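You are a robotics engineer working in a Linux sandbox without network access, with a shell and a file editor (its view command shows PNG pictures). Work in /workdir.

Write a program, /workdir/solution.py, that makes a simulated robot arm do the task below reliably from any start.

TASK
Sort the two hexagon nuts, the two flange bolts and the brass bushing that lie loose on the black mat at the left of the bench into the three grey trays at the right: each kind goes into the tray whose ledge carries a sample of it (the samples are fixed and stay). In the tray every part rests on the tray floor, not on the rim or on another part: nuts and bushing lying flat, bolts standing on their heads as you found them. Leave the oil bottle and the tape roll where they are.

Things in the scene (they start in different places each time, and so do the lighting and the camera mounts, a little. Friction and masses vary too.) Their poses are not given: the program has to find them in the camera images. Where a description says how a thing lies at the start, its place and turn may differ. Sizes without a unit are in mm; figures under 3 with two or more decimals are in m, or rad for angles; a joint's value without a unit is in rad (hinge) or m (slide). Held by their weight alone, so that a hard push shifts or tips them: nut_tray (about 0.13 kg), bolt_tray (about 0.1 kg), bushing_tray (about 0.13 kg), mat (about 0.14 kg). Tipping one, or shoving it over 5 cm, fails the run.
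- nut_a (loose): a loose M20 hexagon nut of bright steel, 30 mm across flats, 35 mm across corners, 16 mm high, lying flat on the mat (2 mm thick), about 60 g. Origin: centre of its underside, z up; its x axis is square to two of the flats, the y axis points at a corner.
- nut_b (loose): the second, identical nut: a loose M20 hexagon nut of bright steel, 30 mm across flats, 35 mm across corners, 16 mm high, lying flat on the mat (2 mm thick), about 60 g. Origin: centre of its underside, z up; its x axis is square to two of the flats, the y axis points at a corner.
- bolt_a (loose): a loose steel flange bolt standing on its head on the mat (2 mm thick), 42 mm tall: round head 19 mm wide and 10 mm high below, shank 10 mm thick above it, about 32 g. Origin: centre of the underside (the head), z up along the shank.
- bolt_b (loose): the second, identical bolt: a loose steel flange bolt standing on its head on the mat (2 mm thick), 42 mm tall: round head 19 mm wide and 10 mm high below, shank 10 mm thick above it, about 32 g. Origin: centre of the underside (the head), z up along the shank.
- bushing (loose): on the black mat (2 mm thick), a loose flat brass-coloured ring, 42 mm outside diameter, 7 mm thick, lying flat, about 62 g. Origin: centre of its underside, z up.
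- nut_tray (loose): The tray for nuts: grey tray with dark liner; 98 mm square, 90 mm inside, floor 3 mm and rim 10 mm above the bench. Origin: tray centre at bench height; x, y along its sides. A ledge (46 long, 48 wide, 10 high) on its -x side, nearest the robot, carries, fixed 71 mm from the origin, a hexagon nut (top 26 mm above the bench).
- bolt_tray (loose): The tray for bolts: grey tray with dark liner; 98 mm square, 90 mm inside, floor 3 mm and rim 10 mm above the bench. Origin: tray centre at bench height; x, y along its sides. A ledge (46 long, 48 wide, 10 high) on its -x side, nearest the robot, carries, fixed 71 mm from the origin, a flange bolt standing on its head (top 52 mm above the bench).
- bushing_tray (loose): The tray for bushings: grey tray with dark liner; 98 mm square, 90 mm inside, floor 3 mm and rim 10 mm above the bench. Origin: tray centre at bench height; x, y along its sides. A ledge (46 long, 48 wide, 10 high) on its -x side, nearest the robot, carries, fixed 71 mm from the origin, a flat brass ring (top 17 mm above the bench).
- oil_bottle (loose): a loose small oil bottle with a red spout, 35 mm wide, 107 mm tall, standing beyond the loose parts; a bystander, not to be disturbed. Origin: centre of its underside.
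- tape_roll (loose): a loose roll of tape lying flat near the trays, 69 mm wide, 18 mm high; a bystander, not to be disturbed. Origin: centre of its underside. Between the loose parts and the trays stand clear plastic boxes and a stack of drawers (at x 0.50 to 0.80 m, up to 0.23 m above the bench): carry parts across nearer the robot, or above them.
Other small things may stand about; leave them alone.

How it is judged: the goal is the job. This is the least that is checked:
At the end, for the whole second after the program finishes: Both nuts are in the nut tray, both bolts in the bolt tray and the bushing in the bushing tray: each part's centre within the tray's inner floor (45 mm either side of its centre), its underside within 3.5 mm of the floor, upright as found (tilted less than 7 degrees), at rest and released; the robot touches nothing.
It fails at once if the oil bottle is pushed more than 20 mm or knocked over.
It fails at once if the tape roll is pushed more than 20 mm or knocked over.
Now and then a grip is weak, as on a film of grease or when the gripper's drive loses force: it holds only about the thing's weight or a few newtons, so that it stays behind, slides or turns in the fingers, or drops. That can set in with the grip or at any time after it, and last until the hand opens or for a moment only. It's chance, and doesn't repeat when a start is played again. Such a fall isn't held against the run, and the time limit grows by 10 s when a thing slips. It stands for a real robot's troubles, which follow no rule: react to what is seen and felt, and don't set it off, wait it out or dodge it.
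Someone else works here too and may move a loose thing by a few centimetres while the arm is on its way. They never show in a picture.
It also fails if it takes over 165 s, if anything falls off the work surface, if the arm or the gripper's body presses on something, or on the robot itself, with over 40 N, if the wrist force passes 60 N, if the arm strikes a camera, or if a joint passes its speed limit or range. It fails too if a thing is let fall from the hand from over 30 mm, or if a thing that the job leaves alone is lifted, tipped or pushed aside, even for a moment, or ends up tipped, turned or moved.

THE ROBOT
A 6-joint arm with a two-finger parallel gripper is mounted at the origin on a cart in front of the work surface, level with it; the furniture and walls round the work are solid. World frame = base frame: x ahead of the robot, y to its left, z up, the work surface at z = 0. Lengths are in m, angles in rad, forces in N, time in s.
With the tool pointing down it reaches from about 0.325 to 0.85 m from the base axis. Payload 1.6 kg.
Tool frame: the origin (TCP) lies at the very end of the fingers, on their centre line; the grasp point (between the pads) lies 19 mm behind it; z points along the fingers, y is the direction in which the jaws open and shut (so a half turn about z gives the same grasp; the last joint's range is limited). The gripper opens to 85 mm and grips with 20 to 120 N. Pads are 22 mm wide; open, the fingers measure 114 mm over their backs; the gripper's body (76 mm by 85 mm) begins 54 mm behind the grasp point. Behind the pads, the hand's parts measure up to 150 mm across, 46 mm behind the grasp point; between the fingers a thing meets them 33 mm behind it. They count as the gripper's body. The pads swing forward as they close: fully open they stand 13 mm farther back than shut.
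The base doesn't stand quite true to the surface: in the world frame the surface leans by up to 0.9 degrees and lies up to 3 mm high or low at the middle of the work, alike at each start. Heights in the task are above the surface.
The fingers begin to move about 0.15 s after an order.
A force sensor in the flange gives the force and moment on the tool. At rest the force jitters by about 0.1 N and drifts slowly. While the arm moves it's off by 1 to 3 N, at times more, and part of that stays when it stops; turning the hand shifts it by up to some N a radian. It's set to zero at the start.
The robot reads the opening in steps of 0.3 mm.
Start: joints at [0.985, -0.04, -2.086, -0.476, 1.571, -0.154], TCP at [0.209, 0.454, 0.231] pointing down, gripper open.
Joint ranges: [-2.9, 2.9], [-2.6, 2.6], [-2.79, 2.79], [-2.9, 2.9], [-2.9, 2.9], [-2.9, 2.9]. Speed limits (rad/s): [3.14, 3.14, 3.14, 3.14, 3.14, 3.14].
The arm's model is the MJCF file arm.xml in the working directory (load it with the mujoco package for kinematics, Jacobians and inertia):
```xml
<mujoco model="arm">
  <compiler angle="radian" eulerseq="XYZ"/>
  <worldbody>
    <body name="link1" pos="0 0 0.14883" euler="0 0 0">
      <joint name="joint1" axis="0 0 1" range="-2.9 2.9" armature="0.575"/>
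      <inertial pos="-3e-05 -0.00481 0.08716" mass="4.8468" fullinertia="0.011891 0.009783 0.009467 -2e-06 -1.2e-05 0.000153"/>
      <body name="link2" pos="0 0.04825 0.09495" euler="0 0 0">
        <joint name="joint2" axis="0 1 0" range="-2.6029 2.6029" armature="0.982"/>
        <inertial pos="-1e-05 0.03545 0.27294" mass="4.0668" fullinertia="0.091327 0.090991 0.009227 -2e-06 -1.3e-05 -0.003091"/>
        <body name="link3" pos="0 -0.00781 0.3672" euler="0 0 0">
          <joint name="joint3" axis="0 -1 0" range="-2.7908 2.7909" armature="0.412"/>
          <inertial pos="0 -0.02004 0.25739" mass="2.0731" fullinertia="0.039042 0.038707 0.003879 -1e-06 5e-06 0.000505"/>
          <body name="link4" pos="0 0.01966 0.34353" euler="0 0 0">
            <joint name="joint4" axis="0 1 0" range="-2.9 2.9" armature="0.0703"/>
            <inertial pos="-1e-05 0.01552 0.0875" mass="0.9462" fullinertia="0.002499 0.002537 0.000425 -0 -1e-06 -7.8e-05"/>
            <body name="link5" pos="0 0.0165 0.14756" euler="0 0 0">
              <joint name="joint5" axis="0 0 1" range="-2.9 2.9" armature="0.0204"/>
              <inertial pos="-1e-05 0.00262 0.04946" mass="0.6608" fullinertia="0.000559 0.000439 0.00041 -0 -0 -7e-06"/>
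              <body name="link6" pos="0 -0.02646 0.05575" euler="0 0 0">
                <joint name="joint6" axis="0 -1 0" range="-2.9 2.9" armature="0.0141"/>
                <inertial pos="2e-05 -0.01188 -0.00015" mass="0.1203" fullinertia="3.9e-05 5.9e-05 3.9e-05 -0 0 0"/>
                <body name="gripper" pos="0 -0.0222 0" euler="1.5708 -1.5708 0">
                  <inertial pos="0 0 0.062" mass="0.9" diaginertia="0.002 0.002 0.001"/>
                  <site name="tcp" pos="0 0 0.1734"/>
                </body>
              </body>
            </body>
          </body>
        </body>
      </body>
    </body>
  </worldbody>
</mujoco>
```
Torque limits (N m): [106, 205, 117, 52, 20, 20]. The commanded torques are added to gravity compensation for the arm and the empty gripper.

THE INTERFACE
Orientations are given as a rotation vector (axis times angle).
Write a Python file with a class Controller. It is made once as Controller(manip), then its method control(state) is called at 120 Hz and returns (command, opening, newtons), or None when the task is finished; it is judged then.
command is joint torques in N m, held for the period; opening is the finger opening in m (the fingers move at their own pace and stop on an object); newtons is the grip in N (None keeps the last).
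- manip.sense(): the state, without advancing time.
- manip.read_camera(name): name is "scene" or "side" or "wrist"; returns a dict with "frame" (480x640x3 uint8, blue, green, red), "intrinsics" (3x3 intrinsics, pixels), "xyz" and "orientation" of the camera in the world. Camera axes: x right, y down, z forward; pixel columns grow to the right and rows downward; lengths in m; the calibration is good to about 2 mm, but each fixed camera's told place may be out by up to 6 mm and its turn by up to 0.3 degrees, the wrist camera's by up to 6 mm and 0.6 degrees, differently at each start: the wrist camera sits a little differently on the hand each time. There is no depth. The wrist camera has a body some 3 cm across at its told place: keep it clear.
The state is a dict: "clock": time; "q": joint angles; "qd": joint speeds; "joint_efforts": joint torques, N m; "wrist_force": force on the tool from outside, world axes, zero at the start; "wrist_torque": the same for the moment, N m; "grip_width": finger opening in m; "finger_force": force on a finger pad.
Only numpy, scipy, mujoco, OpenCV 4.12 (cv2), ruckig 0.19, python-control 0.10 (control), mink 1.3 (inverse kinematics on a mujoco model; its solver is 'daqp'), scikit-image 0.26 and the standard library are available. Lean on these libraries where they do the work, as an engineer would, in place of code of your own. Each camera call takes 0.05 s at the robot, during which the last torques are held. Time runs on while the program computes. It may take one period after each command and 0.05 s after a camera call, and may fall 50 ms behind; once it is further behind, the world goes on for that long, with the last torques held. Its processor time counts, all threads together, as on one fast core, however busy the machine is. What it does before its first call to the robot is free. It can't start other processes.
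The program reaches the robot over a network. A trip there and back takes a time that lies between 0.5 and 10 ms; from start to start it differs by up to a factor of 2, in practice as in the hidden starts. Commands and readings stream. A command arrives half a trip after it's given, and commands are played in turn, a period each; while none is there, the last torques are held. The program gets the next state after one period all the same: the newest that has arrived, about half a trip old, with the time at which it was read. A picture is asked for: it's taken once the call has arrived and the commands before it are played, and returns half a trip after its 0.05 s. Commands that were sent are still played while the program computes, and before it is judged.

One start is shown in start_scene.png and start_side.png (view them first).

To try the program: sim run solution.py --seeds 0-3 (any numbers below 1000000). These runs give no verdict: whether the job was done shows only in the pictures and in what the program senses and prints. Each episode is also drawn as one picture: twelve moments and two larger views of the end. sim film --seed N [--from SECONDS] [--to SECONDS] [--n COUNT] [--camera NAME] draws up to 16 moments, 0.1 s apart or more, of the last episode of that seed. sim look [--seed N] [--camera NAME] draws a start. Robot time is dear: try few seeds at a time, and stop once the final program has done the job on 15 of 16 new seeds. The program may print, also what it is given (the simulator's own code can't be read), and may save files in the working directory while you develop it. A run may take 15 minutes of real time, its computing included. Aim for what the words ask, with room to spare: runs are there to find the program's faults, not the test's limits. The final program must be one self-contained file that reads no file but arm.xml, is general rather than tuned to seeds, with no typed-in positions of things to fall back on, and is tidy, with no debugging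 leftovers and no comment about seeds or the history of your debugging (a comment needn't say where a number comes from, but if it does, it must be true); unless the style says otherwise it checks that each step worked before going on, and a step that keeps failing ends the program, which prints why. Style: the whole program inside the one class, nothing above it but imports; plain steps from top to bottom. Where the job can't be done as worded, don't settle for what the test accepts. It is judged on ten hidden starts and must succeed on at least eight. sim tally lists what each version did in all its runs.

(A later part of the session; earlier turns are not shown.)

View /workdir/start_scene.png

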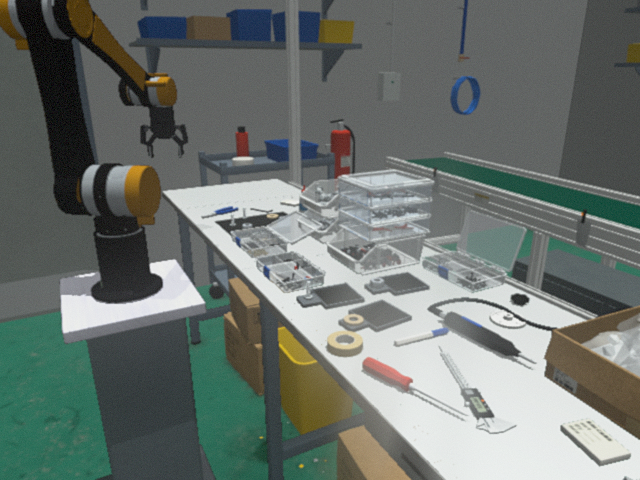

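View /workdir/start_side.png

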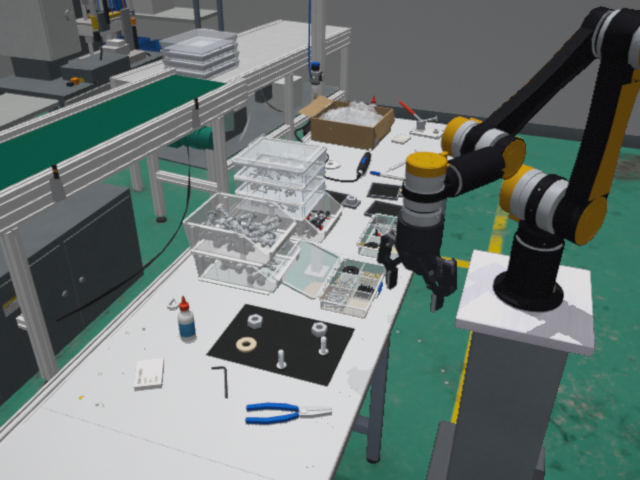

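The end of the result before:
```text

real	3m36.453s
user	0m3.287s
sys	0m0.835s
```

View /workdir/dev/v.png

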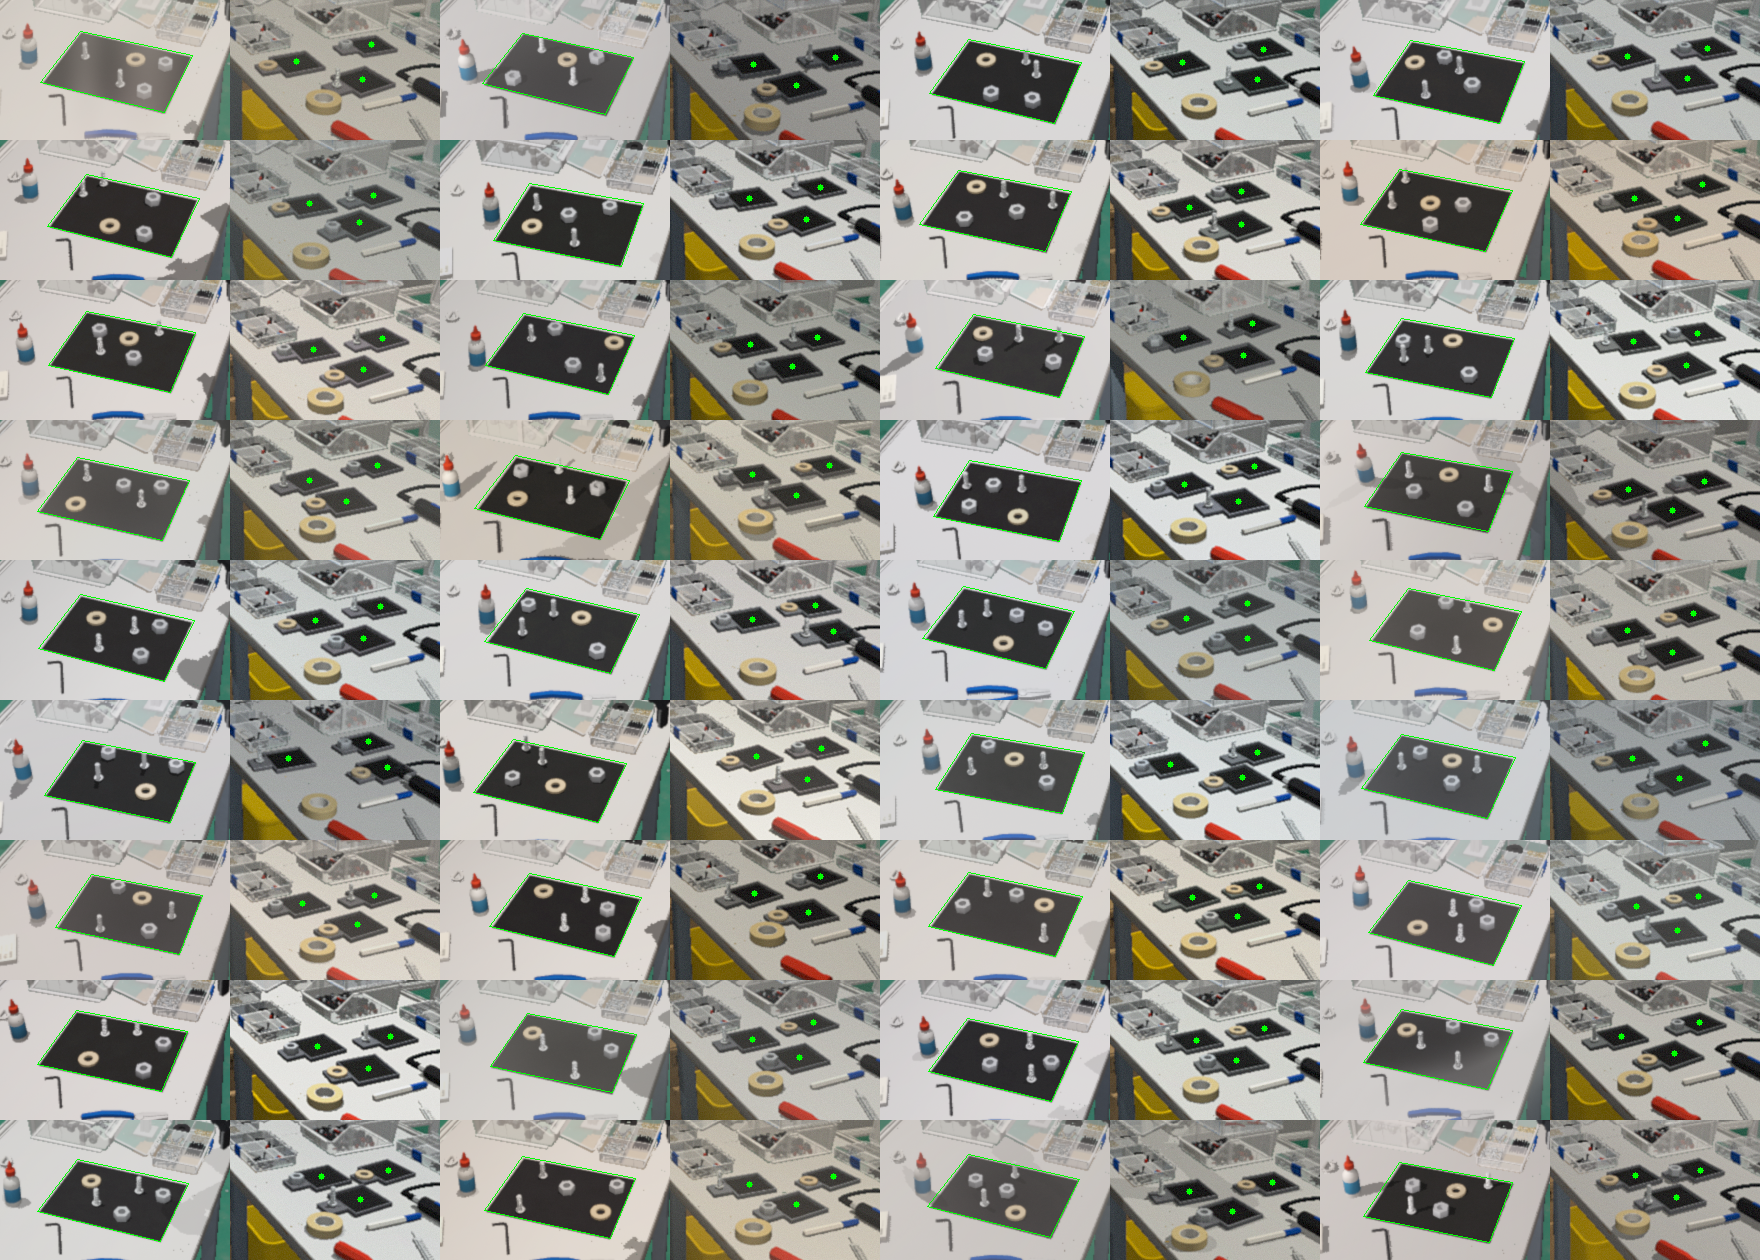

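```bash
cd /workdir; python3 -m pyflakes solution.py 2>/dev/null; dev/go 10-13
```

```text
seed 10: ran (75.59 s, 1.0 s of it while the program computed)
  peaks (forces smoothed over 0.04 s; joint_speed as a share of its limit): {'wrist_N': 9.97, 'joint_speed': 0.65}
  printed:
    samples 1.40 vs 1.07; trays 0.56; parts 0.70; hints 3
    All five parts were seen upright in their trays.
    weak at [67.4]
    dev/r_105593.pkl mount [ 3.549  -2.4149 -1.4156 -0.4043  3.1598  3.8103] mat [6.4212 8.5675 6.4327]
    16s grip bushing w39.1 F[-4. -2.  9.] | rel h3.3 | 27s grip nut w29.0 F[-1. -1.  6.] | rel h5.8 | 39s grip nut w29.2 F[1. 1. 1.] | rel h5.5 | 51s grip bolt w8.4 F[-1. -0.  1.] | rel h16.6 | 63s grip bolt w8.4 F[-1.  0.  1.] | rel h16.8
    bushing [ 0.4 -1.2] 0.78; nut [-20.2  -0.9] 0.70; nut [21.3 -1.9] 0.74; bolt [-19.9  -1.8] 0.76; bolt [21.5 -1.3] 0.80; 
seed 11: ran (92.16 s, 0.9 s of it while the program computed)
  peaks (forces smoothed over 0.04 s; joint_speed as a share of its limit): {'wrist_N': 5.71, 'joint_speed': 0.65}
  printed:
    samples 1.72 vs 1.28; trays 0.39; parts 0.71; hints 3
    All five parts were seen upright in their trays.
    weak at [28.  72.2]
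    dev/r_96282.pkl mount [-0.2058 -3.377  -0.2129  2.1011 -9.5905 -1.3393] mat [ 6.2766 12.8257 -3.1324]
    16s grip bushing w39.4 F[-0. -0.  3.] | rel h4.3 | 28s grip nut w29.0 F[-1.  0.  2.] | rel h4.9 | 48s grip nut w29.2 F[-0.  0.  2.] | rel h6.8 | 60s grip bolt w8.4 F[-0. -0.  1.] | rel h17.7 | 72s grip bolt w8.4 F[-1. -1.  2.] | rel h14.2
    bushing [ 0.4 -0.5] 0.78; nut [-20.9  -0.7] 0.72; nut [21.1 -0.5] 0.72; bolt [-21.6  -0.1] 0.77; bolt [22.2 -1. ] 0.78; 
seed 12: ran (75.52 s, 1.51 s of it while the program computed)
  peaks (forces smoothed over 0.04 s; joint_speed as a share of its limit): {'wrist_N': 7.44, 'joint_speed': 0.65}
  printed:
    samples 1.67 vs 1.20; trays 0.54; parts 0.72; hints 3
    All five parts were seen upright in their trays.
    weak at []
    dev/r_114013.pkl mount [ 0.0967  1.2863  6.5024  1.2146  3.7778 -1.3736] mat [ 6.4442 12.7163 -2.8837]
    16s grip bushing w38.6 F[-2. -0.  2.] | rel h3.9 | 28s grip nut w29.0 F[-0.  0.  2.] | rel h6.5 | 40s grip nut w29.2 F[-0.  0.  2.] | rel h6.6 | 51s grip bolt w8.4 F[-0.  0.  1.] | rel h17.6 | 64s grip bolt w8.1 F[-1. -0.  2.] | rel h17.6
    bushing [ 0.8 -0.8] 0.80; nut [21.  -0.7] 0.77; nut [-21.   -0.7] 0.74; bolt [-20.7  -1.2] 0.76; bolt [21.7 -1.2] 0.80; 
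seed 13: ran (82.44 s, 1.25 s of it while the program computed)
  peaks (forces smoothed over 0.04 s; joint_speed as a share of its limit): {'wrist_N': 7.12, 'joint_speed': 0.65}; upsets: ['nut_tray was moved 32 mm at 21.9 s']
  printed:
    samples 1.48 vs 1.21; trays 0.53; parts 0.67; hints 3
    16.5 s, sort_part: the bushing slipped out of the fingers
    All five parts were seen upright in their trays.
    weak at [16.2]
    dev/r_118104.pkl mount [-1.9802 -1.1648  4.9729 -5.2058 -6.0504 -2.2011] mat [6.4823 9.1428 6.7579]
    16s grip bushing w38.9 F[-2. -0.  4.] | 20s grip bushing w38.6 F[-2.  1.  5.] | rel h3.4 | 32s grip nut w29.0 F[0. 0. 4.] | rel h6.2 | 46s grip nut w29.2 F[ 1. -0.  2.] | rel h6.0 | 57s grip bolt w8.1 F[-0. -1.  2.] | rel h17.1 | 70s grip bolt w8.1 F[-1. -0.  2.] | rel h16.9
    bushing [1.  0.4] 0.77; nut [-20.3  -0.6] 0.71; nut [21.9 -0.1] 0.74; bolt [-19.6  -1.7] 0.75; bolt [22.8 -0.6] 0.76; 
seed 10 drawn, picture: /workdir/pics/film_33_10.png
seed 11 drawn, picture: /workdir/pics/film_33_11.png
seed 12 drawn, picture: /workdir/pics/film_33_12.png
seed 13 drawn, picture: /workdir/pics/film_33_13.png
4 run
```

```bash
cd /workdir; python3 dev/v.py 96282 10 46
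```

View /workdir/dev/v.png

View /workdir/dev/pl.png

```bash
cd /workdir; cat -n solution.py | sed -n 1,470p
```

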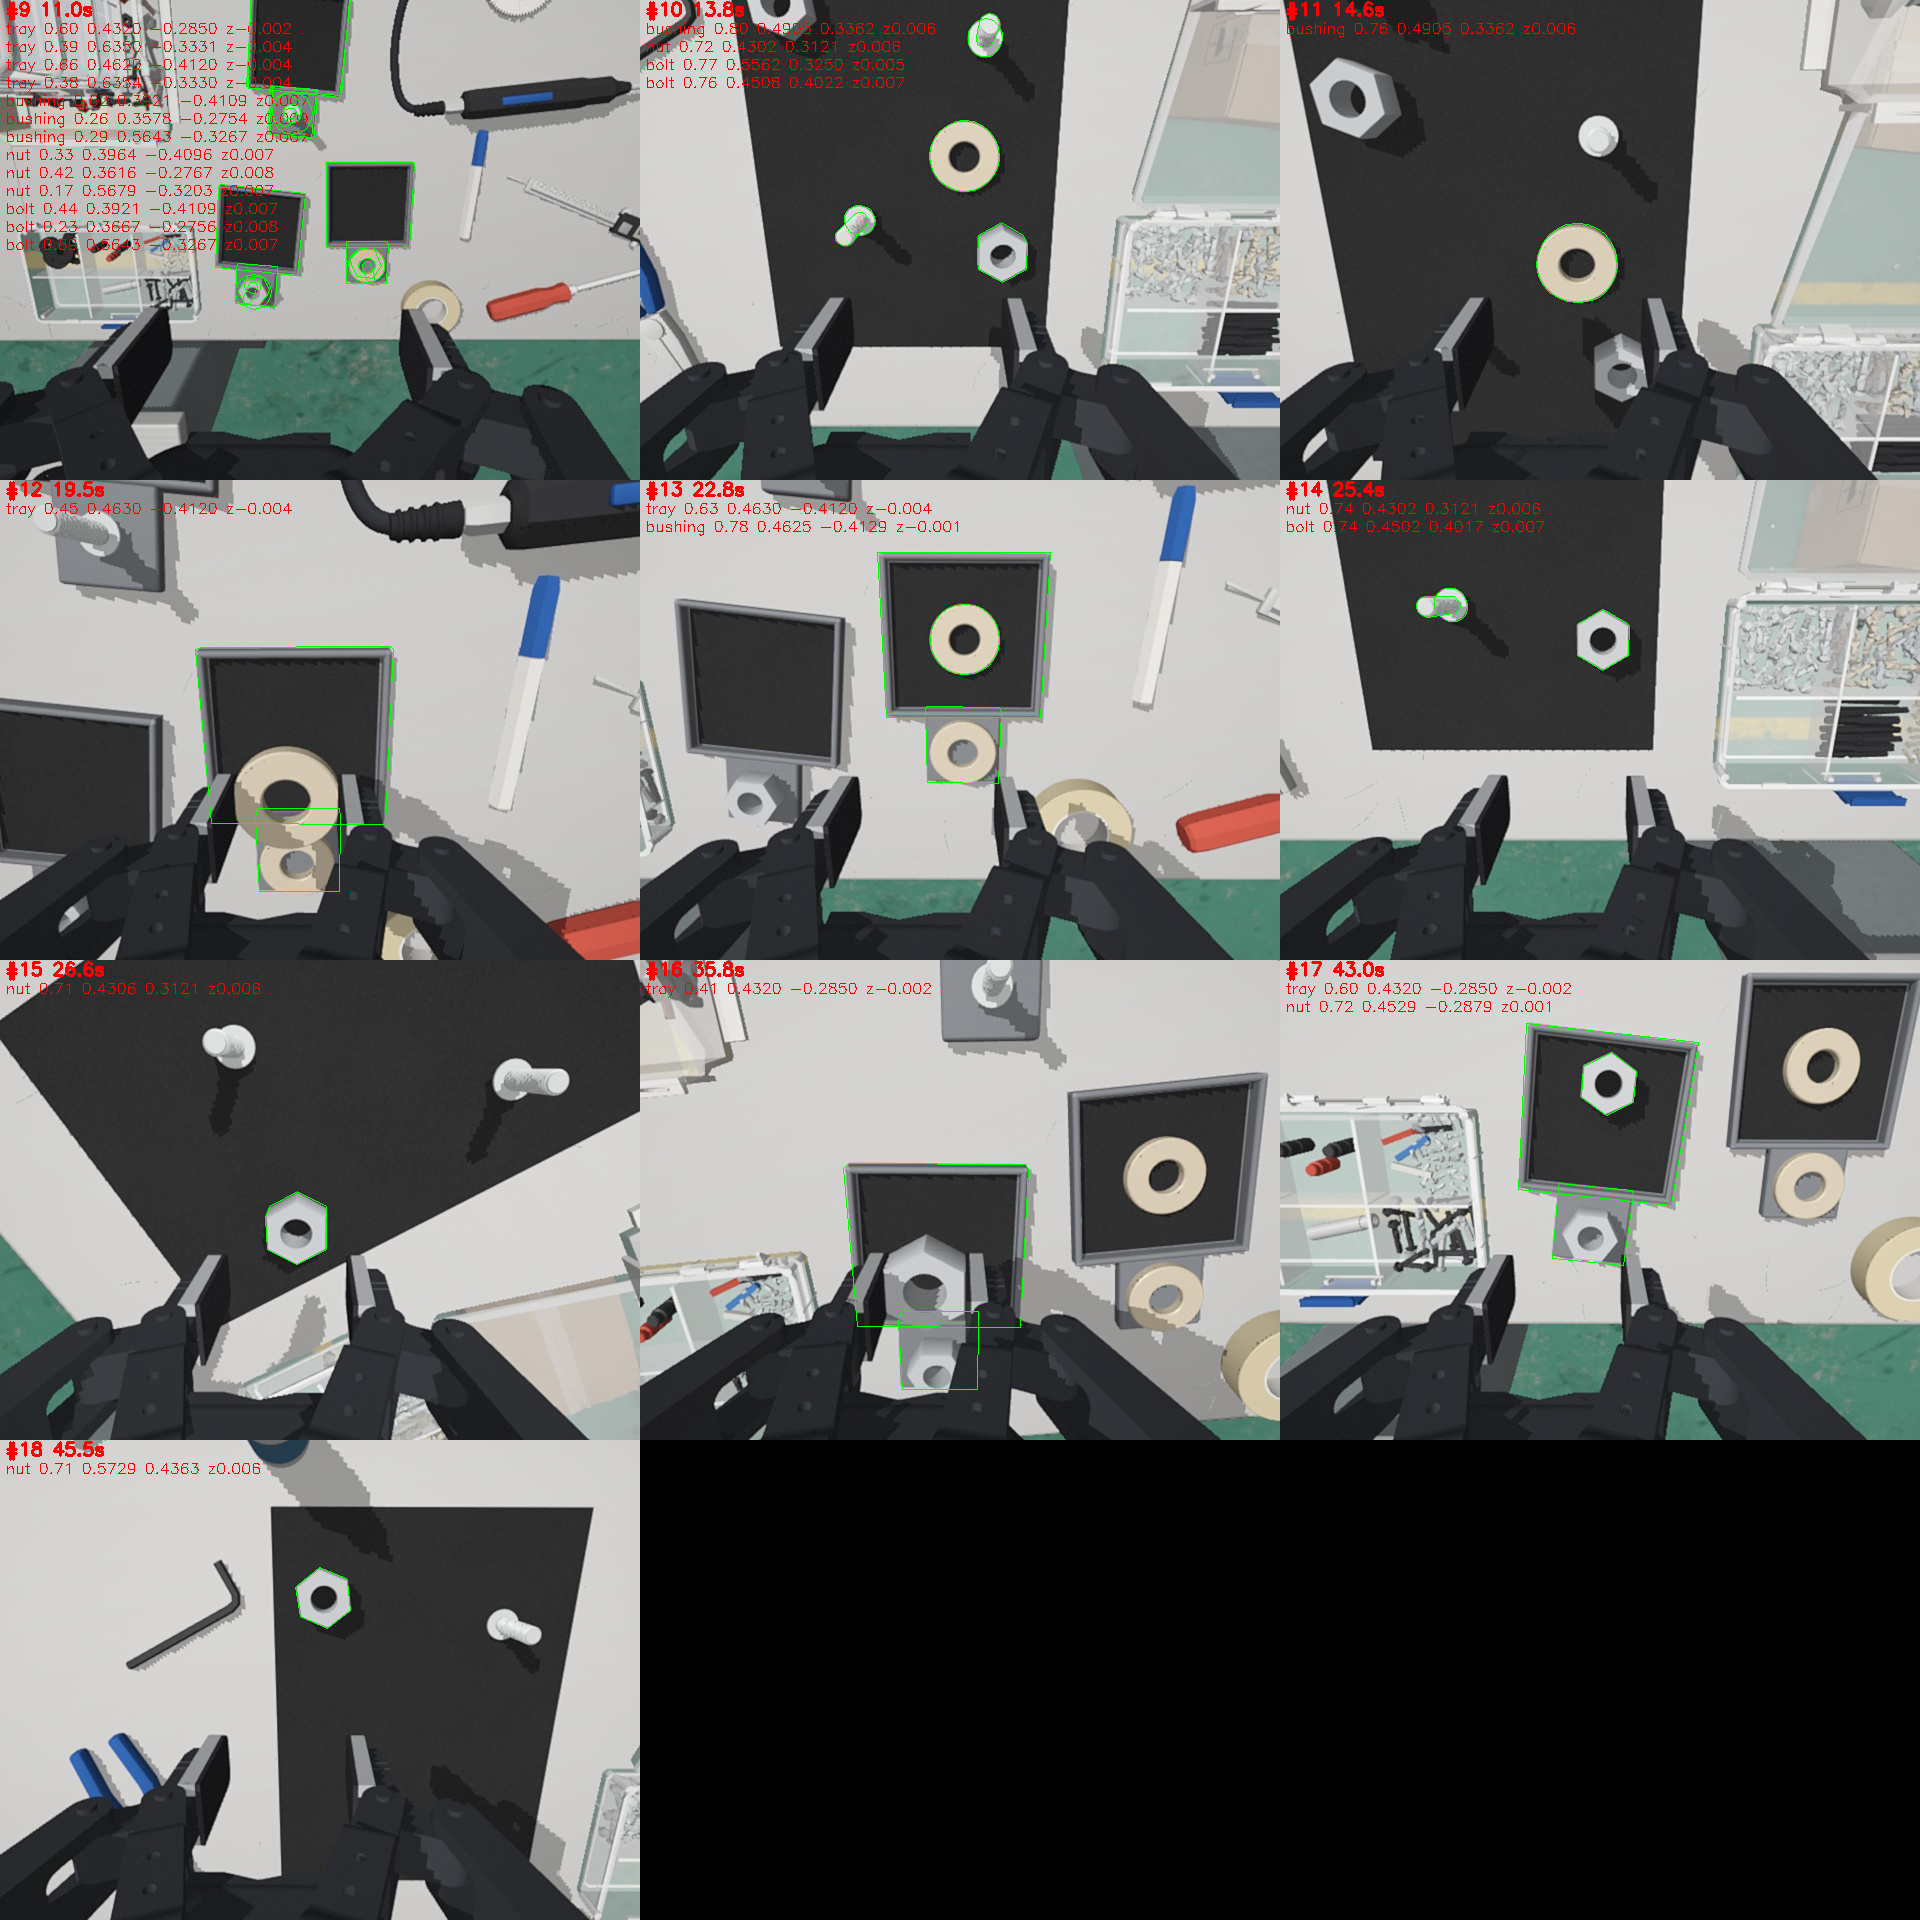

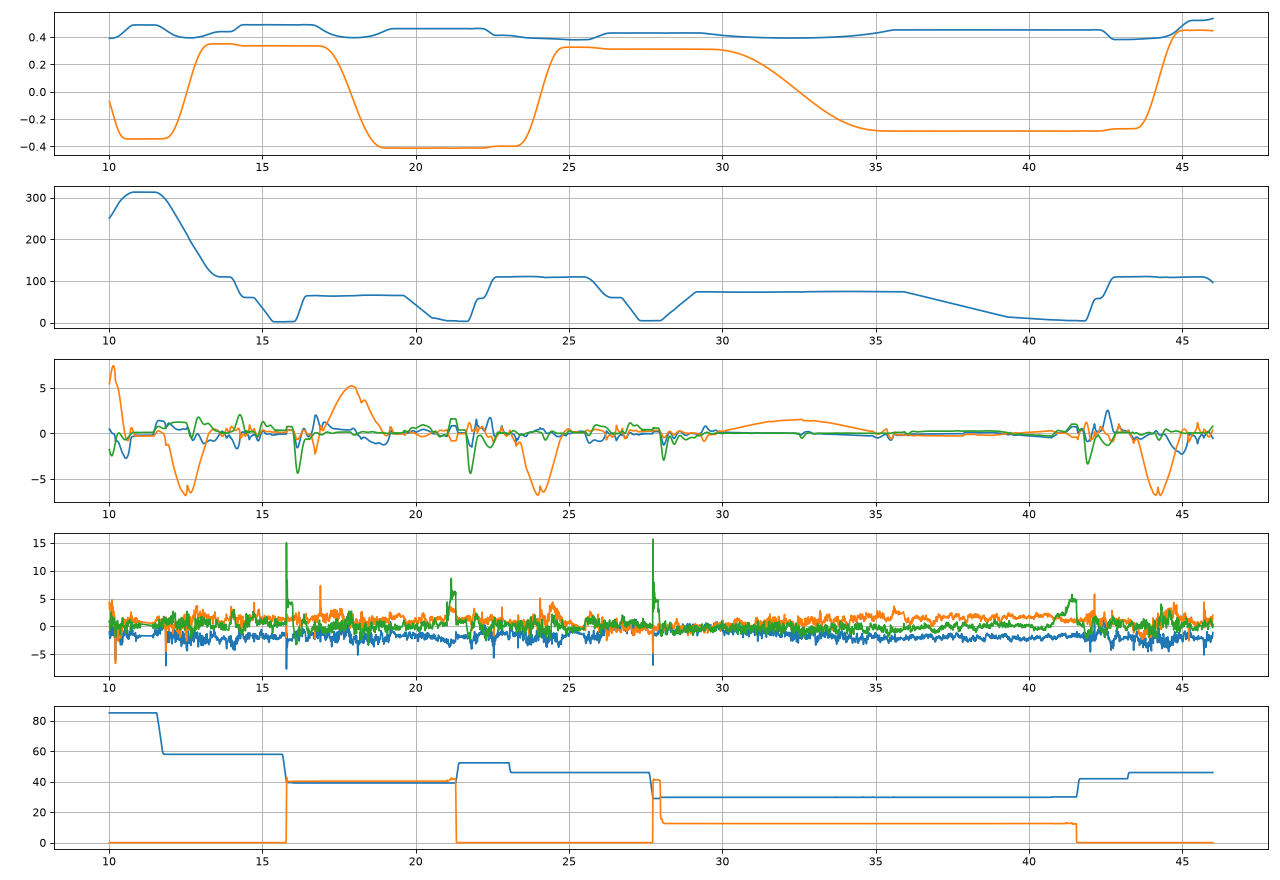

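```text
     1	from types import SimpleNamespace as Record
     2	
     3	import cv2
     4	import mink
     5	import mujoco
     6	import numpy as np
     7	import ruckig
     8	from scipy.interpolate import BPoly, CubicSpline
     9	from scipy.ndimage import map_coordinates
    10	from scipy.optimize import least_squares, linear_sum_assignment
    11	from scipy.spatial.transform import Rotation
    12	
    13	
    14	class Controller:
    15	    """Sorts nuts, bolts and a bushing from the mat into the trays that carry their samples.
    16	
    17	    The steps are generators that yield one command per period. A hand pose is
    18	    (x, y, z, yaw, pitch, roll) of the TCP; with the angles at zero the tool points
    19	    down, the jaws open along y and the wrist camera is on the +x side.
    20	    """
    21	
    22	    class Failed(Exception):
    23	        """A step did not have the effect it should have."""
    24	
    25	    class GaveUp(Exception):
    26	        """A step keeps failing."""
    27	
    28	    DT = 1 / 120
    29	    KP = np.array([750, 1200, 600, 110, 30, 16.0])
    30	    KD = np.array([32, 50, 22, 3.5, 1.0, 0.6])
    31	    DRY_FRICTION = np.array([1.7, 5.0, 2.8, 0.95, 0.42, 0.45])
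    32	    VISCOUS_FRICTION = np.array([1.3, 2.0, 1.2, 0.6, 0.3, 0.2])
    33	
    34	    COUNT = {"bushing": 1, "nut": 2, "bolt": 2}
    35	    MAT_TOP, TRAY_FLOOR, TRAY_RIM = 0.002, 0.003, 0.010
    36	    TRAY_HALF, SAMPLE_OFFSET = 0.045, 0.071
    37	    NEAREST_X = 0.295  # nothing is looked for nearer the robot than this
    38	    LANE_X = 0.39  # the hand crosses the bench here, short of the tall boxes
    39	    CLEAR = 0.058  # height above the bench that clears standing bolts, samples and the low boxes
    40	    OFF_CENTRE = 0.004  # a toppled part is gripped this far from its middle, towards its top
    41	    GRIP_FORCE = 40.0
    42	    SURE_SCORE = 0.55  # an outline that matches this well is not mistaken
    43	    TRIES = 7
    44	
    45	    def __init__(self, manip):
    46	        cv2.setNumThreads(1)
    47	        self.manip = manip
    48	        self.model = mujoco.MjModel.from_xml_path("arm.xml")
    49	        self.model.opt.gravity[:] = 0  # the robot compensates gravity itself
    50	        self.data = mujoco.MjData(self.model)
    51	        self.ik_state = mink.Configuration(self.model)
    52	        self.ik_task = mink.FrameTask("tcp", "site", 1.0, 0.3)
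    53	        self.shapes = self.make_shapes()
    54	        self.mount = np.zeros(6)  # correction to the wrist camera's told place and turn
    55	        self.mat = None  # centre of its top (3), rotation vector (3), half sides (2)
    56	        self.trays, self.parts = {}, []
    57	        self.stations = []  # hand poses with the picture taken there before any part was moved
    58	        self.integral = np.zeros(6)
    59	        self.opening = 0.085
    60	        self.held_width = self.lost_at = None
    61	        self.blocked_yaws = []
    62	        self.steps = self.run()
    63	
    64	    def control(self, state):
    65	        self.state = state
    66	        return next(self.steps, None)
    67	
    68	    # ------------------------------------------------------------------ the job
    69	
    70	    def run(self):
    71	        self.q_goal = np.array(self.state["q"])
    72	        place, turn = self.tcp()
    73	        self.pose = np.r_[place, Rotation.from_matrix(turn * [1, -1, -1]).as_euler("ZYX")]
    74	        try:
    75	            yield from self.insist(self.find_work_areas)
    76	            yield from self.insist(self.calibrate)
    77	            yield from self.insist(self.find_parts)
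    78	            yield from self.insist(self.picture_lane)
    79	            yield from self.insist(self.find_trays)
    80	            yield from self.insist(self.sort_all, tries=3)
    81	            print("All five parts were seen upright in their trays.")
    82	        except self.GaveUp as why:
    83	            print(f"Giving up: {why}")
    84	        yield from self.wait(0.1)
    85	
    86	    def insist(self, step, *args, tries=TRIES):
    87	        for _ in range(tries):
    88	            try:
    89	                return (yield from step(*args))
    90	            except self.Failed as why:
    91	                reason = why
    92	                print(f"{self.state['clock']:.1f} s, {step.__name__}: {why}")
    93	        raise self.GaveUp(f"{step.__name__} keeps failing: {reason}")
    94	
    95	    def find_work_areas(self):
    96	        """Roughly locate the mat and the group of trays with the fixed cameras."""
    97	        side = yield from self.look("side")
    98	        scene = yield from self.look("scene")
    99	        levels = (0.5, 0.6, 0.7, 0.8)  # glare can make black look grey
   100	        mats = [patch for level in levels for patch in self.dark_patches(side, 1, level, 0.02)]
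   101	        trays = max((self.dark_patches(scene, -1, level, 0.066) for level in levels),
   102	                    key=lambda patches: min(len(patches), len(self.COUNT)))
   103	        if not mats or not trays:
   104	            raise self.Failed("the fixed cameras do not show the mat and the trays")
   105	        mat = max(mats, key=lambda patch: np.prod(patch.sides) * patch.fill**6)
   106	        self.mat = np.r_[mat.xy, self.MAT_TOP, 0, 0, mat.yaw, mat.sides / 2]
   107	        self.tray_hints = np.array([patch.xy for patch in trays])
   108	
   109	    def calibrate(self):
   110	        """Fit the wrist camera's mount and the bench plane to the mat's edges in five views."""
   111	        views = []
   112	        for offset in [(0, 0, 0.19, 3.0, 0, 0), (0, -0.02, 0.18, 1.5, 0, 0),
   113	                       (-0.02, 0.07, 0.16, 0, 0, -0.35), (-0.02, -0.04, 0.18, 0, 0, 0.3),
   114	                       (-0.04, 0, 0.22, 0, 0, 0)]:
   115	            yield from self.move(np.r_[self.mat[:2], 0, 0, 0, 0] + offset)
   116	            views.append((yield from self.look()))
   117	
   118	        def misses(fit):
   119	            return np.concatenate([
   120	                ((self.project(view, self.mat_points(fit[6:], spots), fit[:6]) - pixels) * normals).sum(1)
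   121	                for view, (spots, pixels, normals) in zip(views, edges)])
   122	
   123	        fit = np.r_[self.mount, self.mat]
   124	        for reach in (32, 8, 4):
   125	            edges = [self.mat_edges(view, fit, reach) for view in views]
   126	            result = least_squares(misses, fit, loss="cauchy", f_scale=reach / 8, x_scale=0.01, max_nfev=25)
   127	            fit = result.x
   128	        if np.sum(np.abs(result.fun) < 0.6) < 50 * len(views) or np.abs(fit[:6]).max() > 0.025:
   129	            raise self.Failed("the views of the mat do not agree")
   130	        self.mount, self.mat = fit[:6], fit[6:]
   131	
   132	    def find_parts(self):
   133	        view = yield from self.look()
   134	        self.parts, self.stations = [], [(self.pose, view)]
   135	        for kind, count in self.COUNT.items():
   136	            for _ in range(count):
   137	                part = self.find(view, kind, self.mat[:2], self.mat[6:].max(), others=self.parts, within=self.on_mat)
   138	                if part.score < self.shapes[kind].fair_score:
   139	                    raise self.Failed(f"a {kind} is missing from the mat")
   140	                self.parts.append(part)
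   141	
   142	    def picture_lane(self):
   143	        between = (self.mat[1] + self.tray_hints[:, 1].mean()) / 2
   144	        yield from self.move(np.r_[self.LANE_X, between, 0.22, 0, 0, 0])
   145	        self.stations.append((self.pose, (yield from self.look())))
   146	
   147	    def find_trays(self):
   148	        """Locate the three trays and tell them apart by the samples on their ledges."""
   149	        yield from self.travel(np.r_[self.tray_hints.mean(0) - [0.02, 0], 0.31, 0, 0, 0])
   150	        view = yield from self.look()
   151	        hints = list(self.tray_hints) + [patch.xy for patch in self.dark_patches(view, -1, 0.5, 0.066)
   152	                                         if np.linalg.norm(self.tray_hints - patch.xy, axis=1).min() > 0.05]
   153	        trays = []
   154	        for fit in sorted((self.find(view, "tray", hint, 0.06, lift=0) for hint in hints), key=self.margin, reverse=True):
   155	            if len(trays) < len(self.COUNT) and fit.score > 0.3 and all(self.room_in_tray(fit.xy, tray) < -0.04 for tray in trays):
   156	                trays.append(fit)
   157	        if len(trays) < len(self.COUNT):
   158	            self.tray_hints = np.array(hints)
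   159	            raise self.Failed(f"only {len(trays)} trays are recognised")
   160	        scores = np.array([[self.find(view, kind, self.sample_place(tray), 0.005, lift=self.TRAY_RIM).score
   161	                            for tray in trays] for kind in self.COUNT])
   162	        rows, order = linear_sum_assignment(scores, maximize=True)
   163	        if np.median(scores[rows, order]) < 0.3:
   164	            raise self.Failed("the samples on the ledges are not recognised")
   165	        self.trays = {kind: trays[i] for kind, i in zip(self.COUNT, order)}
   166	        self.stations.append((self.pose, view))
   167	
   168	    def sort_all(self):
   169	        while waiting := [part for part in self.parts if not self.is_sorted(part)]:
   170	            yield from self.insist(self.sort_part, max(waiting, key=self.ease))
   171	        for kind in self.trays:
   172	            yield from self.inspect(kind)
   173	        if not all(map(self.is_sorted, self.parts)):
   174	            raise self.Failed("a part is no longer upright in its tray")
   175	
   176	    def sort_part(self, part):
   177	        if not self.held_width:
   178	            if part.lost:
   179	                yield from self.insist(self.search, part, tries=2)
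   180	            if self.is_sorted(part):
   181	                return
   182	            if part.shape != part.kind:
   183	                yield from self.lay_on_mat(part)
   184	                yield from self.stand_up(part)
   185	            yield from self.pick(part)
   186	        yield from self.place(part)
   187	        yield from self.inspect(part.kind)
   188	        if not self.is_sorted(part):
   189	            raise self.Failed(f"the {part.kind} is not upright on its tray's floor")
   190	
   191	    def pick(self, part):
   192	        """Look from above, hover over the part until it is seen to lie still, grip it and lift it.
   193	
   194	        Returns how far along the part it is held.
   195	        """
   196	        shape = self.shapes[part.shape]
   197	        cramped = self.blocked_yaws or not self.on_mat(part.xy) or self.best_grasp(part)[1] < 0
   198	        along, width = shape.handles[len(self.blocked_yaws) % len(shape.handles)]
   199	        self.opening = width + (0.006 if cramped else 0.016)
   200	        yield from self.travel(self.viewpoint(part.xy))
   201	        view = yield from self.look()
   202	        self.confirm(view, part)
   203	        for other in self.parts:
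   204	            if other is not part and self.on_mat(other.xy) and np.linalg.norm(other.xy - part.xy) < 0.11:
   205	                self.locate(view, other, self.SURE_SCORE)
   206	        for _ in range(self.TRIES):
   207	            before = part.xy
   208	            yaw, _ = self.best_grasp(part)
   209	            to_handle = self.turned([along, 0], part.yaw)
   210	            yield from self.move(np.r_[part.xy + to_handle, part.z + self.CLEAR, yaw, 0, 0])
   211	            self.confirm((yield from self.look()), part)
   212	            if np.linalg.norm(part.xy - before) < 0.003:
   213	                break
   214	        else:
   215	            raise self.Failed(f"the {part.kind} does not stay in one place")
   216	        handle = (before + part.xy) / 2 + to_handle
   217	        yield from self.reach_down(part, width, np.r_[handle, part.z + shape.grip_height, yaw, 0, 0])
   218	        yield from self.grip(part, width)
   219	        yield from self.rise(self.CLEAR + shape.height)
   220	        self.check_grip(part)
   221	        return along
   222	
   223	    def reach_down(self, part, width, grasp):
   224	        """Lower the open fingers round a part. Off the mat, feel for what it lies on."""
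   225	        shape = self.shapes[part.shape]
   226	        swing = 0.013 * (self.opening**3 - width**3) / 0.085**3  # of the pads, as they close
   227	        if self.on_mat(part.xy):
   228	            touched = yield from self.move(grasp, speed=0.1, touch=10)
   229	        else:
   230	            touched = yield from self.move(grasp - [0, 0, swing + 0.006, 0, 0, 0], speed=0.035, touch=6)
   231	        if touched:
   232	            height = self.tcp()[0][2] + swing + 0.0007
   233	            if height > part.z + shape.highest_grip:
   234	                self.blocked_yaws.append(grasp[3])
   235	                raise self.Failed(f"the fingers met something beside the {part.kind}")
   236	            grasp = np.r_[grasp[:2], height, grasp[3:]]
   237	        yield from self.move(grasp)
   238	
   239	    def grip(self, part, width):
   240	        opening, self.opening = self.opening, 0.0
   241	        yield from self.wait_for_fingers()
   242	        closed = self.state["grip_width"]
   243	        if not max(width - 0.008, 0.004) < closed < width + 0.002:
   244	            yield from self.release(opening)
   245	            raise self.Failed(f"the fingers closed to {closed * 1000:.0f} mm on the {part.shape}")
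   246	        self.held_width, self.lost_at, self.blocked_yaws = closed, None, []
   247	
   248	    def check_grip(self, part):
   249	        if self.lost_at is not None:
   250	            part.xy = self.lost_at[:2]
   251	            part.z, part.lost = self.bench(part.xy) + self.MAT_TOP, not self.on_mat(part.xy)
   252	            self.held_width = self.lost_at = None
   253	            raise self.Failed(f"the {part.kind} slipped out of the fingers")
   254	
   255	    def place(self, part):
   256	        """Hover over a free spot in the part's tray until the tray is seen to lie still, and set it down."""
   257	        shape, tray = self.shapes[part.shape], self.trays[part.kind]
   258	        for _ in range(self.TRIES):
   259	            before = tray.xy
   260	            spot, yaw = self.best_spot(part, tray)
   261	            yield from self.travel(np.r_[spot, self.bench(spot) + self.CLEAR + shape.height, yaw, 0, 0])
   262	            self.check_grip(part)
   263	            if not self.locate_tray((yield from self.look()), tray):
   264	                yield from self.inspect(part.kind)
   265	            elif np.linalg.norm(tray.xy - before) < 0.005:
   266	                break
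   267	        else:
   268	            raise self.Failed(f"the {part.kind} tray does not stay in one place")
   269	        spot = spot + (tray.xy - before) / 2
   270	        yield from self.set_down(part, spot, self.bench(spot) + self.TRAY_FLOOR + shape.grip_height)
   271	
   272	    def set_down(self, part, spot, z):
   273	        """Lower the held part until it is felt to land, with the TCP at about z, and let go."""
   274	        if not (yield from self.move(np.r_[spot, z + 0.008, self.pose[3:]], speed=0.06, touch=7)):
   275	            yield from self.move(np.r_[spot, z - 0.005, self.pose[3:]], speed=0.015, touch=4)
   276	        self.check_grip(part)
   277	        part.xy = spot
   278	        yield from self.release(self.held_width + 0.013)
   279	        yield from self.rise(self.CLEAR)
   280	
   281	    def release(self, opening):
   282	        self.opening, self.held_width = opening, None
   283	        yield from self.wait_for_fingers()
   284	
   285	    def inspect(self, kind):
   286	        """Look into a tray from above and bring its place and its contents up to date."""
   287	        tray = self.trays[kind]
   288	        yield from self.travel(self.viewpoint(tray.xy))
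   289	        view = yield from self.look()
   290	        if not self.locate_tray(view, tray):
   291	            raise self.Failed(f"the {kind} tray is not to be seen")
   292	        for part in self.parts:
   293	            if self.room_in_tray(part.xy, tray) > 0:
   294	                part.z = self.bench(part.xy) + self.TRAY_FLOOR
   295	                part.lost = not self.locate(view, part, 0.45)
   296	
   297	    # ------------------------------------------------------------------ dropped parts
   298	
   299	    def search(self, part):
   300	        """Find a lost part where the stations' pictures have changed, and measure it from close by."""
   301	        self.opening = 0.085
   302	        guesses = []
   303	        for pose, before in sorted(self.stations, key=lambda station: abs(station[0][1] - part.xy[1])):
   304	            yield from self.travel(pose)
   305	            view = yield from self.look()
   306	            for tray in self.trays.values():
   307	                if abs(tray.xy[1] - pose[1]) < 0.15:
   308	                    self.locate_tray(view, tray)
   309	            changed = self.changes(before, view, pose[:2], part.xy)
   310	            guesses += [self.find(view, name, pose[:2], 0.22, lift, self.neighbours(part), changed)
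   311	                        for name in self.postures(part) for lift in (self.MAT_TOP, 0.025)]
   312	            if max(map(self.margin, guesses)) > 0.08:
   313	                break
   314	
   315	        def promise(fit):
   316	            return self.margin(fit) - 0.3 * np.linalg.norm(fit.xy - part.xy)
   317	
   318	        visited, fits = [], []
   319	        for guess in sorted(guesses, key=promise, reverse=True)[:5]:
   320	            if guess.score > 0.15 and all(np.linalg.norm(guess.xy - xy) > 0.03 for xy in visited):
   321	                visited.append(guess.xy)
   322	                fits.append((yield from self.measure(part, guess.xy)))
   323	                if self.margin(fits[-1]) > 0:
   324	                    break
   325	        believed = [fit for fit in fits if self.margin(fit) > 0 or (fit.score > 0.27 and promise(fit) > -0.18)]
   326	        if not believed:
   327	            raise self.Failed(f"the lost {part.kind} is not to be seen")
   328	        vars(part).update(vars(max(believed, key=self.margin)))
   329	
   330	    def measure(self, part, xy):
   331	        """The posture and place of a part near xy, and by two views the height of what it lies on."""
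   332	        views = []
   333	        for aside in (0, np.copysign(0.1, xy[1])):
   334	            yield from self.travel(self.viewpoint(xy + [0, aside]))
   335	            views.append((yield from self.look()))
   336	        eye, others = self.camera(views[0])[0], self.neighbours(part)
   337	        fits = []
   338	        for name in self.postures(part):
   339	            first = max((self.find(views[0], name, xy, 0.025, lift, others) for lift in (0.002, 0.014, 0.026)),
   340	                        key=lambda fit: fit.score)
   341	            slope = (eye[:2] - first.xy) / (eye[2] - first.z - self.shapes[name].height / 2)
   342	            for z in self.bench(xy) + np.arange(0, 0.035, 0.001):
   343	                pair = [self.match(view, name, first.xy + slope * (z - first.z), 0, z, [first.yaw], 0.0007)
   344	                        for view in views]
   345	                pair[0].score = (pair[0].score + pair[1].score) / 2
   346	                fits.append(pair[0])
   347	        best = max(fits, key=self.margin)
   348	        if self.on_mat(best.xy):
   349	            best.z = self.bench(best.xy) + self.MAT_TOP
   350	        return best
   351	
   352	    def lay_on_mat(self, part):
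   353	        """Bring a toppled part to a free place on the mat, lying square to the arm so the wrist can roll it up."""
   354	        shape = self.shapes[part.shape]
   355	        along = yield from self.pick(part)
   356	        standing = [other.xy for other in self.parts if other is not part]
   357	        spots = self.mat[:2] + np.array([[x, y] for x in (-0.06, -0.09, -0.03, 0, 0.03) for y in (0.04, 0.01)])
   358	        spot = max(spots, key=lambda xy: min(0.12, np.linalg.norm(standing - xy, axis=1).min()))
   359	        heading = np.arctan2(spot[1], spot[0]) - np.pi / 2
   360	        yaw = heading + np.pi * (np.cos(self.pose[3] - part.yaw) < 0)
   361	        yield from self.travel(np.r_[spot, self.bench(spot) + self.CLEAR + shape.height, yaw, 0, 0])
   362	        self.check_grip(part)
   363	        part.z = self.bench(spot) + self.MAT_TOP
   364	        yield from self.set_down(part, spot, part.z + shape.grip_height)
   365	        part.xy = spot - self.turned([along, 0], heading)
   366	
   367	    def stand_up(self, part):
   368	        """Grip a toppled part with the hand leaning one way and set it down leaning the other way."""
   369	        width = dict(self.shapes[part.shape].handles)[0]
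   370	        self.opening = width + 0.022
   371	        for _ in range(self.TRIES):
   372	            before = part.xy
   373	            self.confirm((yield from self.look()), part)
   374	            if np.linalg.norm(part.xy - before) < 0.001:
   375	                break
   376	        yield from self.move(np.r_[part.xy, part.z + 0.06, part.yaw, np.radians(38), 0])
   377	        if (yield from self.move(np.r_[part.xy, part.z + 0.009, self.pose[3:]], speed=0.05, touch=8)):
   378	            raise self.Failed(f"the leaning hand met something beside the {part.shape}")
   379	        yield from self.grip(part, width)
   380	        yield from self.rise(0.05)
   381	        yield from self.move(np.r_[self.pose[:4], np.radians(-56), 0])
   382	        self.check_grip(part)
   383	        yield from self.set_down(part, part.xy, part.z + self.shapes[part.kind].height / 2 + self.OFF_CENTRE)
   384	        part.shape = part.kind
   385	
   386	    # ------------------------------------------------------------------ planning
   387	
   388	    @staticmethod
   389	    def turned(xy, yaw):
   390	        return np.asarray(xy) @ np.array([[np.cos(yaw), np.sin(yaw)], [-np.sin(yaw), np.cos(yaw)]])
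   391	
   392	    def bench(self, xy):
   393	        """Height of the bench top, from the plane of the mat."""
   394	        normal = Rotation.from_rotvec(self.mat[3:6]).apply([0, 0, 1])
   395	        return self.mat[2] - self.MAT_TOP - (xy - self.mat[:2]) @ normal[:2] / normal[2]
   396	
   397	    def beyond_mat(self, xy):
   398	        return (np.abs(self.turned(xy - self.mat[:2], -self.mat[5])) - self.mat[6:]).max(-1)
   399	
   400	    def on_mat(self, xy):
   401	        return self.beyond_mat(xy) < 0
   402	
   403	    def room_in_tray(self, xy, tray):
   404	        return self.TRAY_HALF - np.abs(self.turned(xy - tray.xy, -tray.yaw)).max(-1)
   405	
   406	    def sample_place(self, tray):
   407	        return tray.xy + self.turned([-self.SAMPLE_OFFSET, 0], tray.yaw)
   408	
   409	    def samples(self):
   410	        return [Record(shape=kind, xy=self.sample_place(tray)) for kind, tray in self.trays.items()]
   411	
   412	    def neighbours(self, part):
   413	        return [other for other in self.parts if other is not part and not other.lost] + self.samples()
   414	
   415	    def postures(self, part):
   416	        return [name for name, shape in self.shapes.items() if shape.kind == part.kind]
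   417	
   418	    def margin(self, fit):
   419	        return fit.score - self.shapes[fit.shape].fair_score
   420	
   421	    def is_sorted(self, part):
   422	        return (not part.lost and part.shape == part.kind and part.z < self.bench(part.xy) + self.TRAY_FLOOR + 0.003
   423	                and self.room_in_tray(part.xy, self.trays[part.kind]) > self.shapes[part.kind].radius)
   424	
   425	    def viewpoint(self, xy):
   426	        """A hand pose within reach that has the wrist camera nearly straight above xy."""
   427	        place = xy + [-0.05, 0.014]
   428	        return np.r_[place * max(1, 0.35 / np.linalg.norm(place)), self.bench(xy) + 0.11, 0, 0, 0]
   429	
   430	    def finger_room(self, part, xy, yaw):
   431	        """Gap between the nearest other part and the fingers, opened round this part at xy."""
   432	        half = np.array([0.012, self.shapes[part.shape].handles[0][1] / 2 + 0.024])
   433	        return min(np.linalg.norm(np.maximum(np.abs(self.turned(other.xy - xy, -yaw)) - half, 0))
   434	                   - self.shapes[other.shape].radius for other in self.neighbours(part))
   435	
   436	    def best_grasp(self, part):
   437	        """The hand's yaw that best keeps clear of other parts, tray rims and what stands round the mat."""
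   438	        shape = self.shapes[part.shape]
   439	        _, width = shape.handles[0]
   440	        tips = np.array([[x, side * (width / 2 + y)] for x in (-0.011, 0.011) for y in (0.003, 0.01, 0.017)
   441	                         for side in (-1, 1)])
   442	        knuckles_and_camera = np.array([[0, 0.07], [0, -0.07], [0.07, -0.02]])
   443	
   444	        def merit(yaw):
   445	            overhang = self.beyond_mat(part.xy + self.turned(knuckles_and_camera, yaw)) * self.on_mat(part.xy)
   446	            on_rims = sum(np.sum(np.abs(self.room_in_tray(part.xy + self.turned(tips, yaw), tray) + 0.002) < 0.004)
   447	                          for tray in self.trays.values())
   448	            blocked = sum(np.cos(yaw - other) ** 4 for other in self.blocked_yaws)
   449	            return (min(self.finger_room(part, part.xy, yaw), 0.012) - np.maximum(overhang - 0.015, 0) @ [0.2, 0.2, 0.05]
   450	                    - 0.003 * on_rims - 0.02 * blocked - 0.001 * abs(yaw))
   451	
   452	        yaws = part.yaw % shape.grasp_step + shape.grasp_step * np.arange(-12, 13)
   453	        away_from_boxes = np.copysign(1.1, part.xy[1])
   454	        yaw = max(yaws[np.abs(yaws - away_from_boxes) < 1.6], key=merit)
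   455	        return yaw, merit(yaw)
   456	
   457	    def ease(self, part):
   458	        """Parts with room round them go first, and of those the flat ones."""
   459	        return min(self.best_grasp(part)[1], 0.005), -self.shapes[part.kind].height, -part.xy[0]
   460	
   461	    def best_spot(self, part, tray):
   462	        """A place and hand yaw in the tray, clear of rim and parts, that leaves room for a twin."""
   463	        shape = self.shapes[part.shape]
   464	        favourite = np.array([0.0, 0.0])
   465	        inside = [other for other in self.neighbours(part) if self.room_in_tray(other.xy, tray) > -0.01]
   466	        if self.COUNT[part.kind] > 1:
   467	            favourite[0] = -0.021 if inside else 0.021
   468	
   469	        def merit(choice):
   470	            xy, yaw = choice
```

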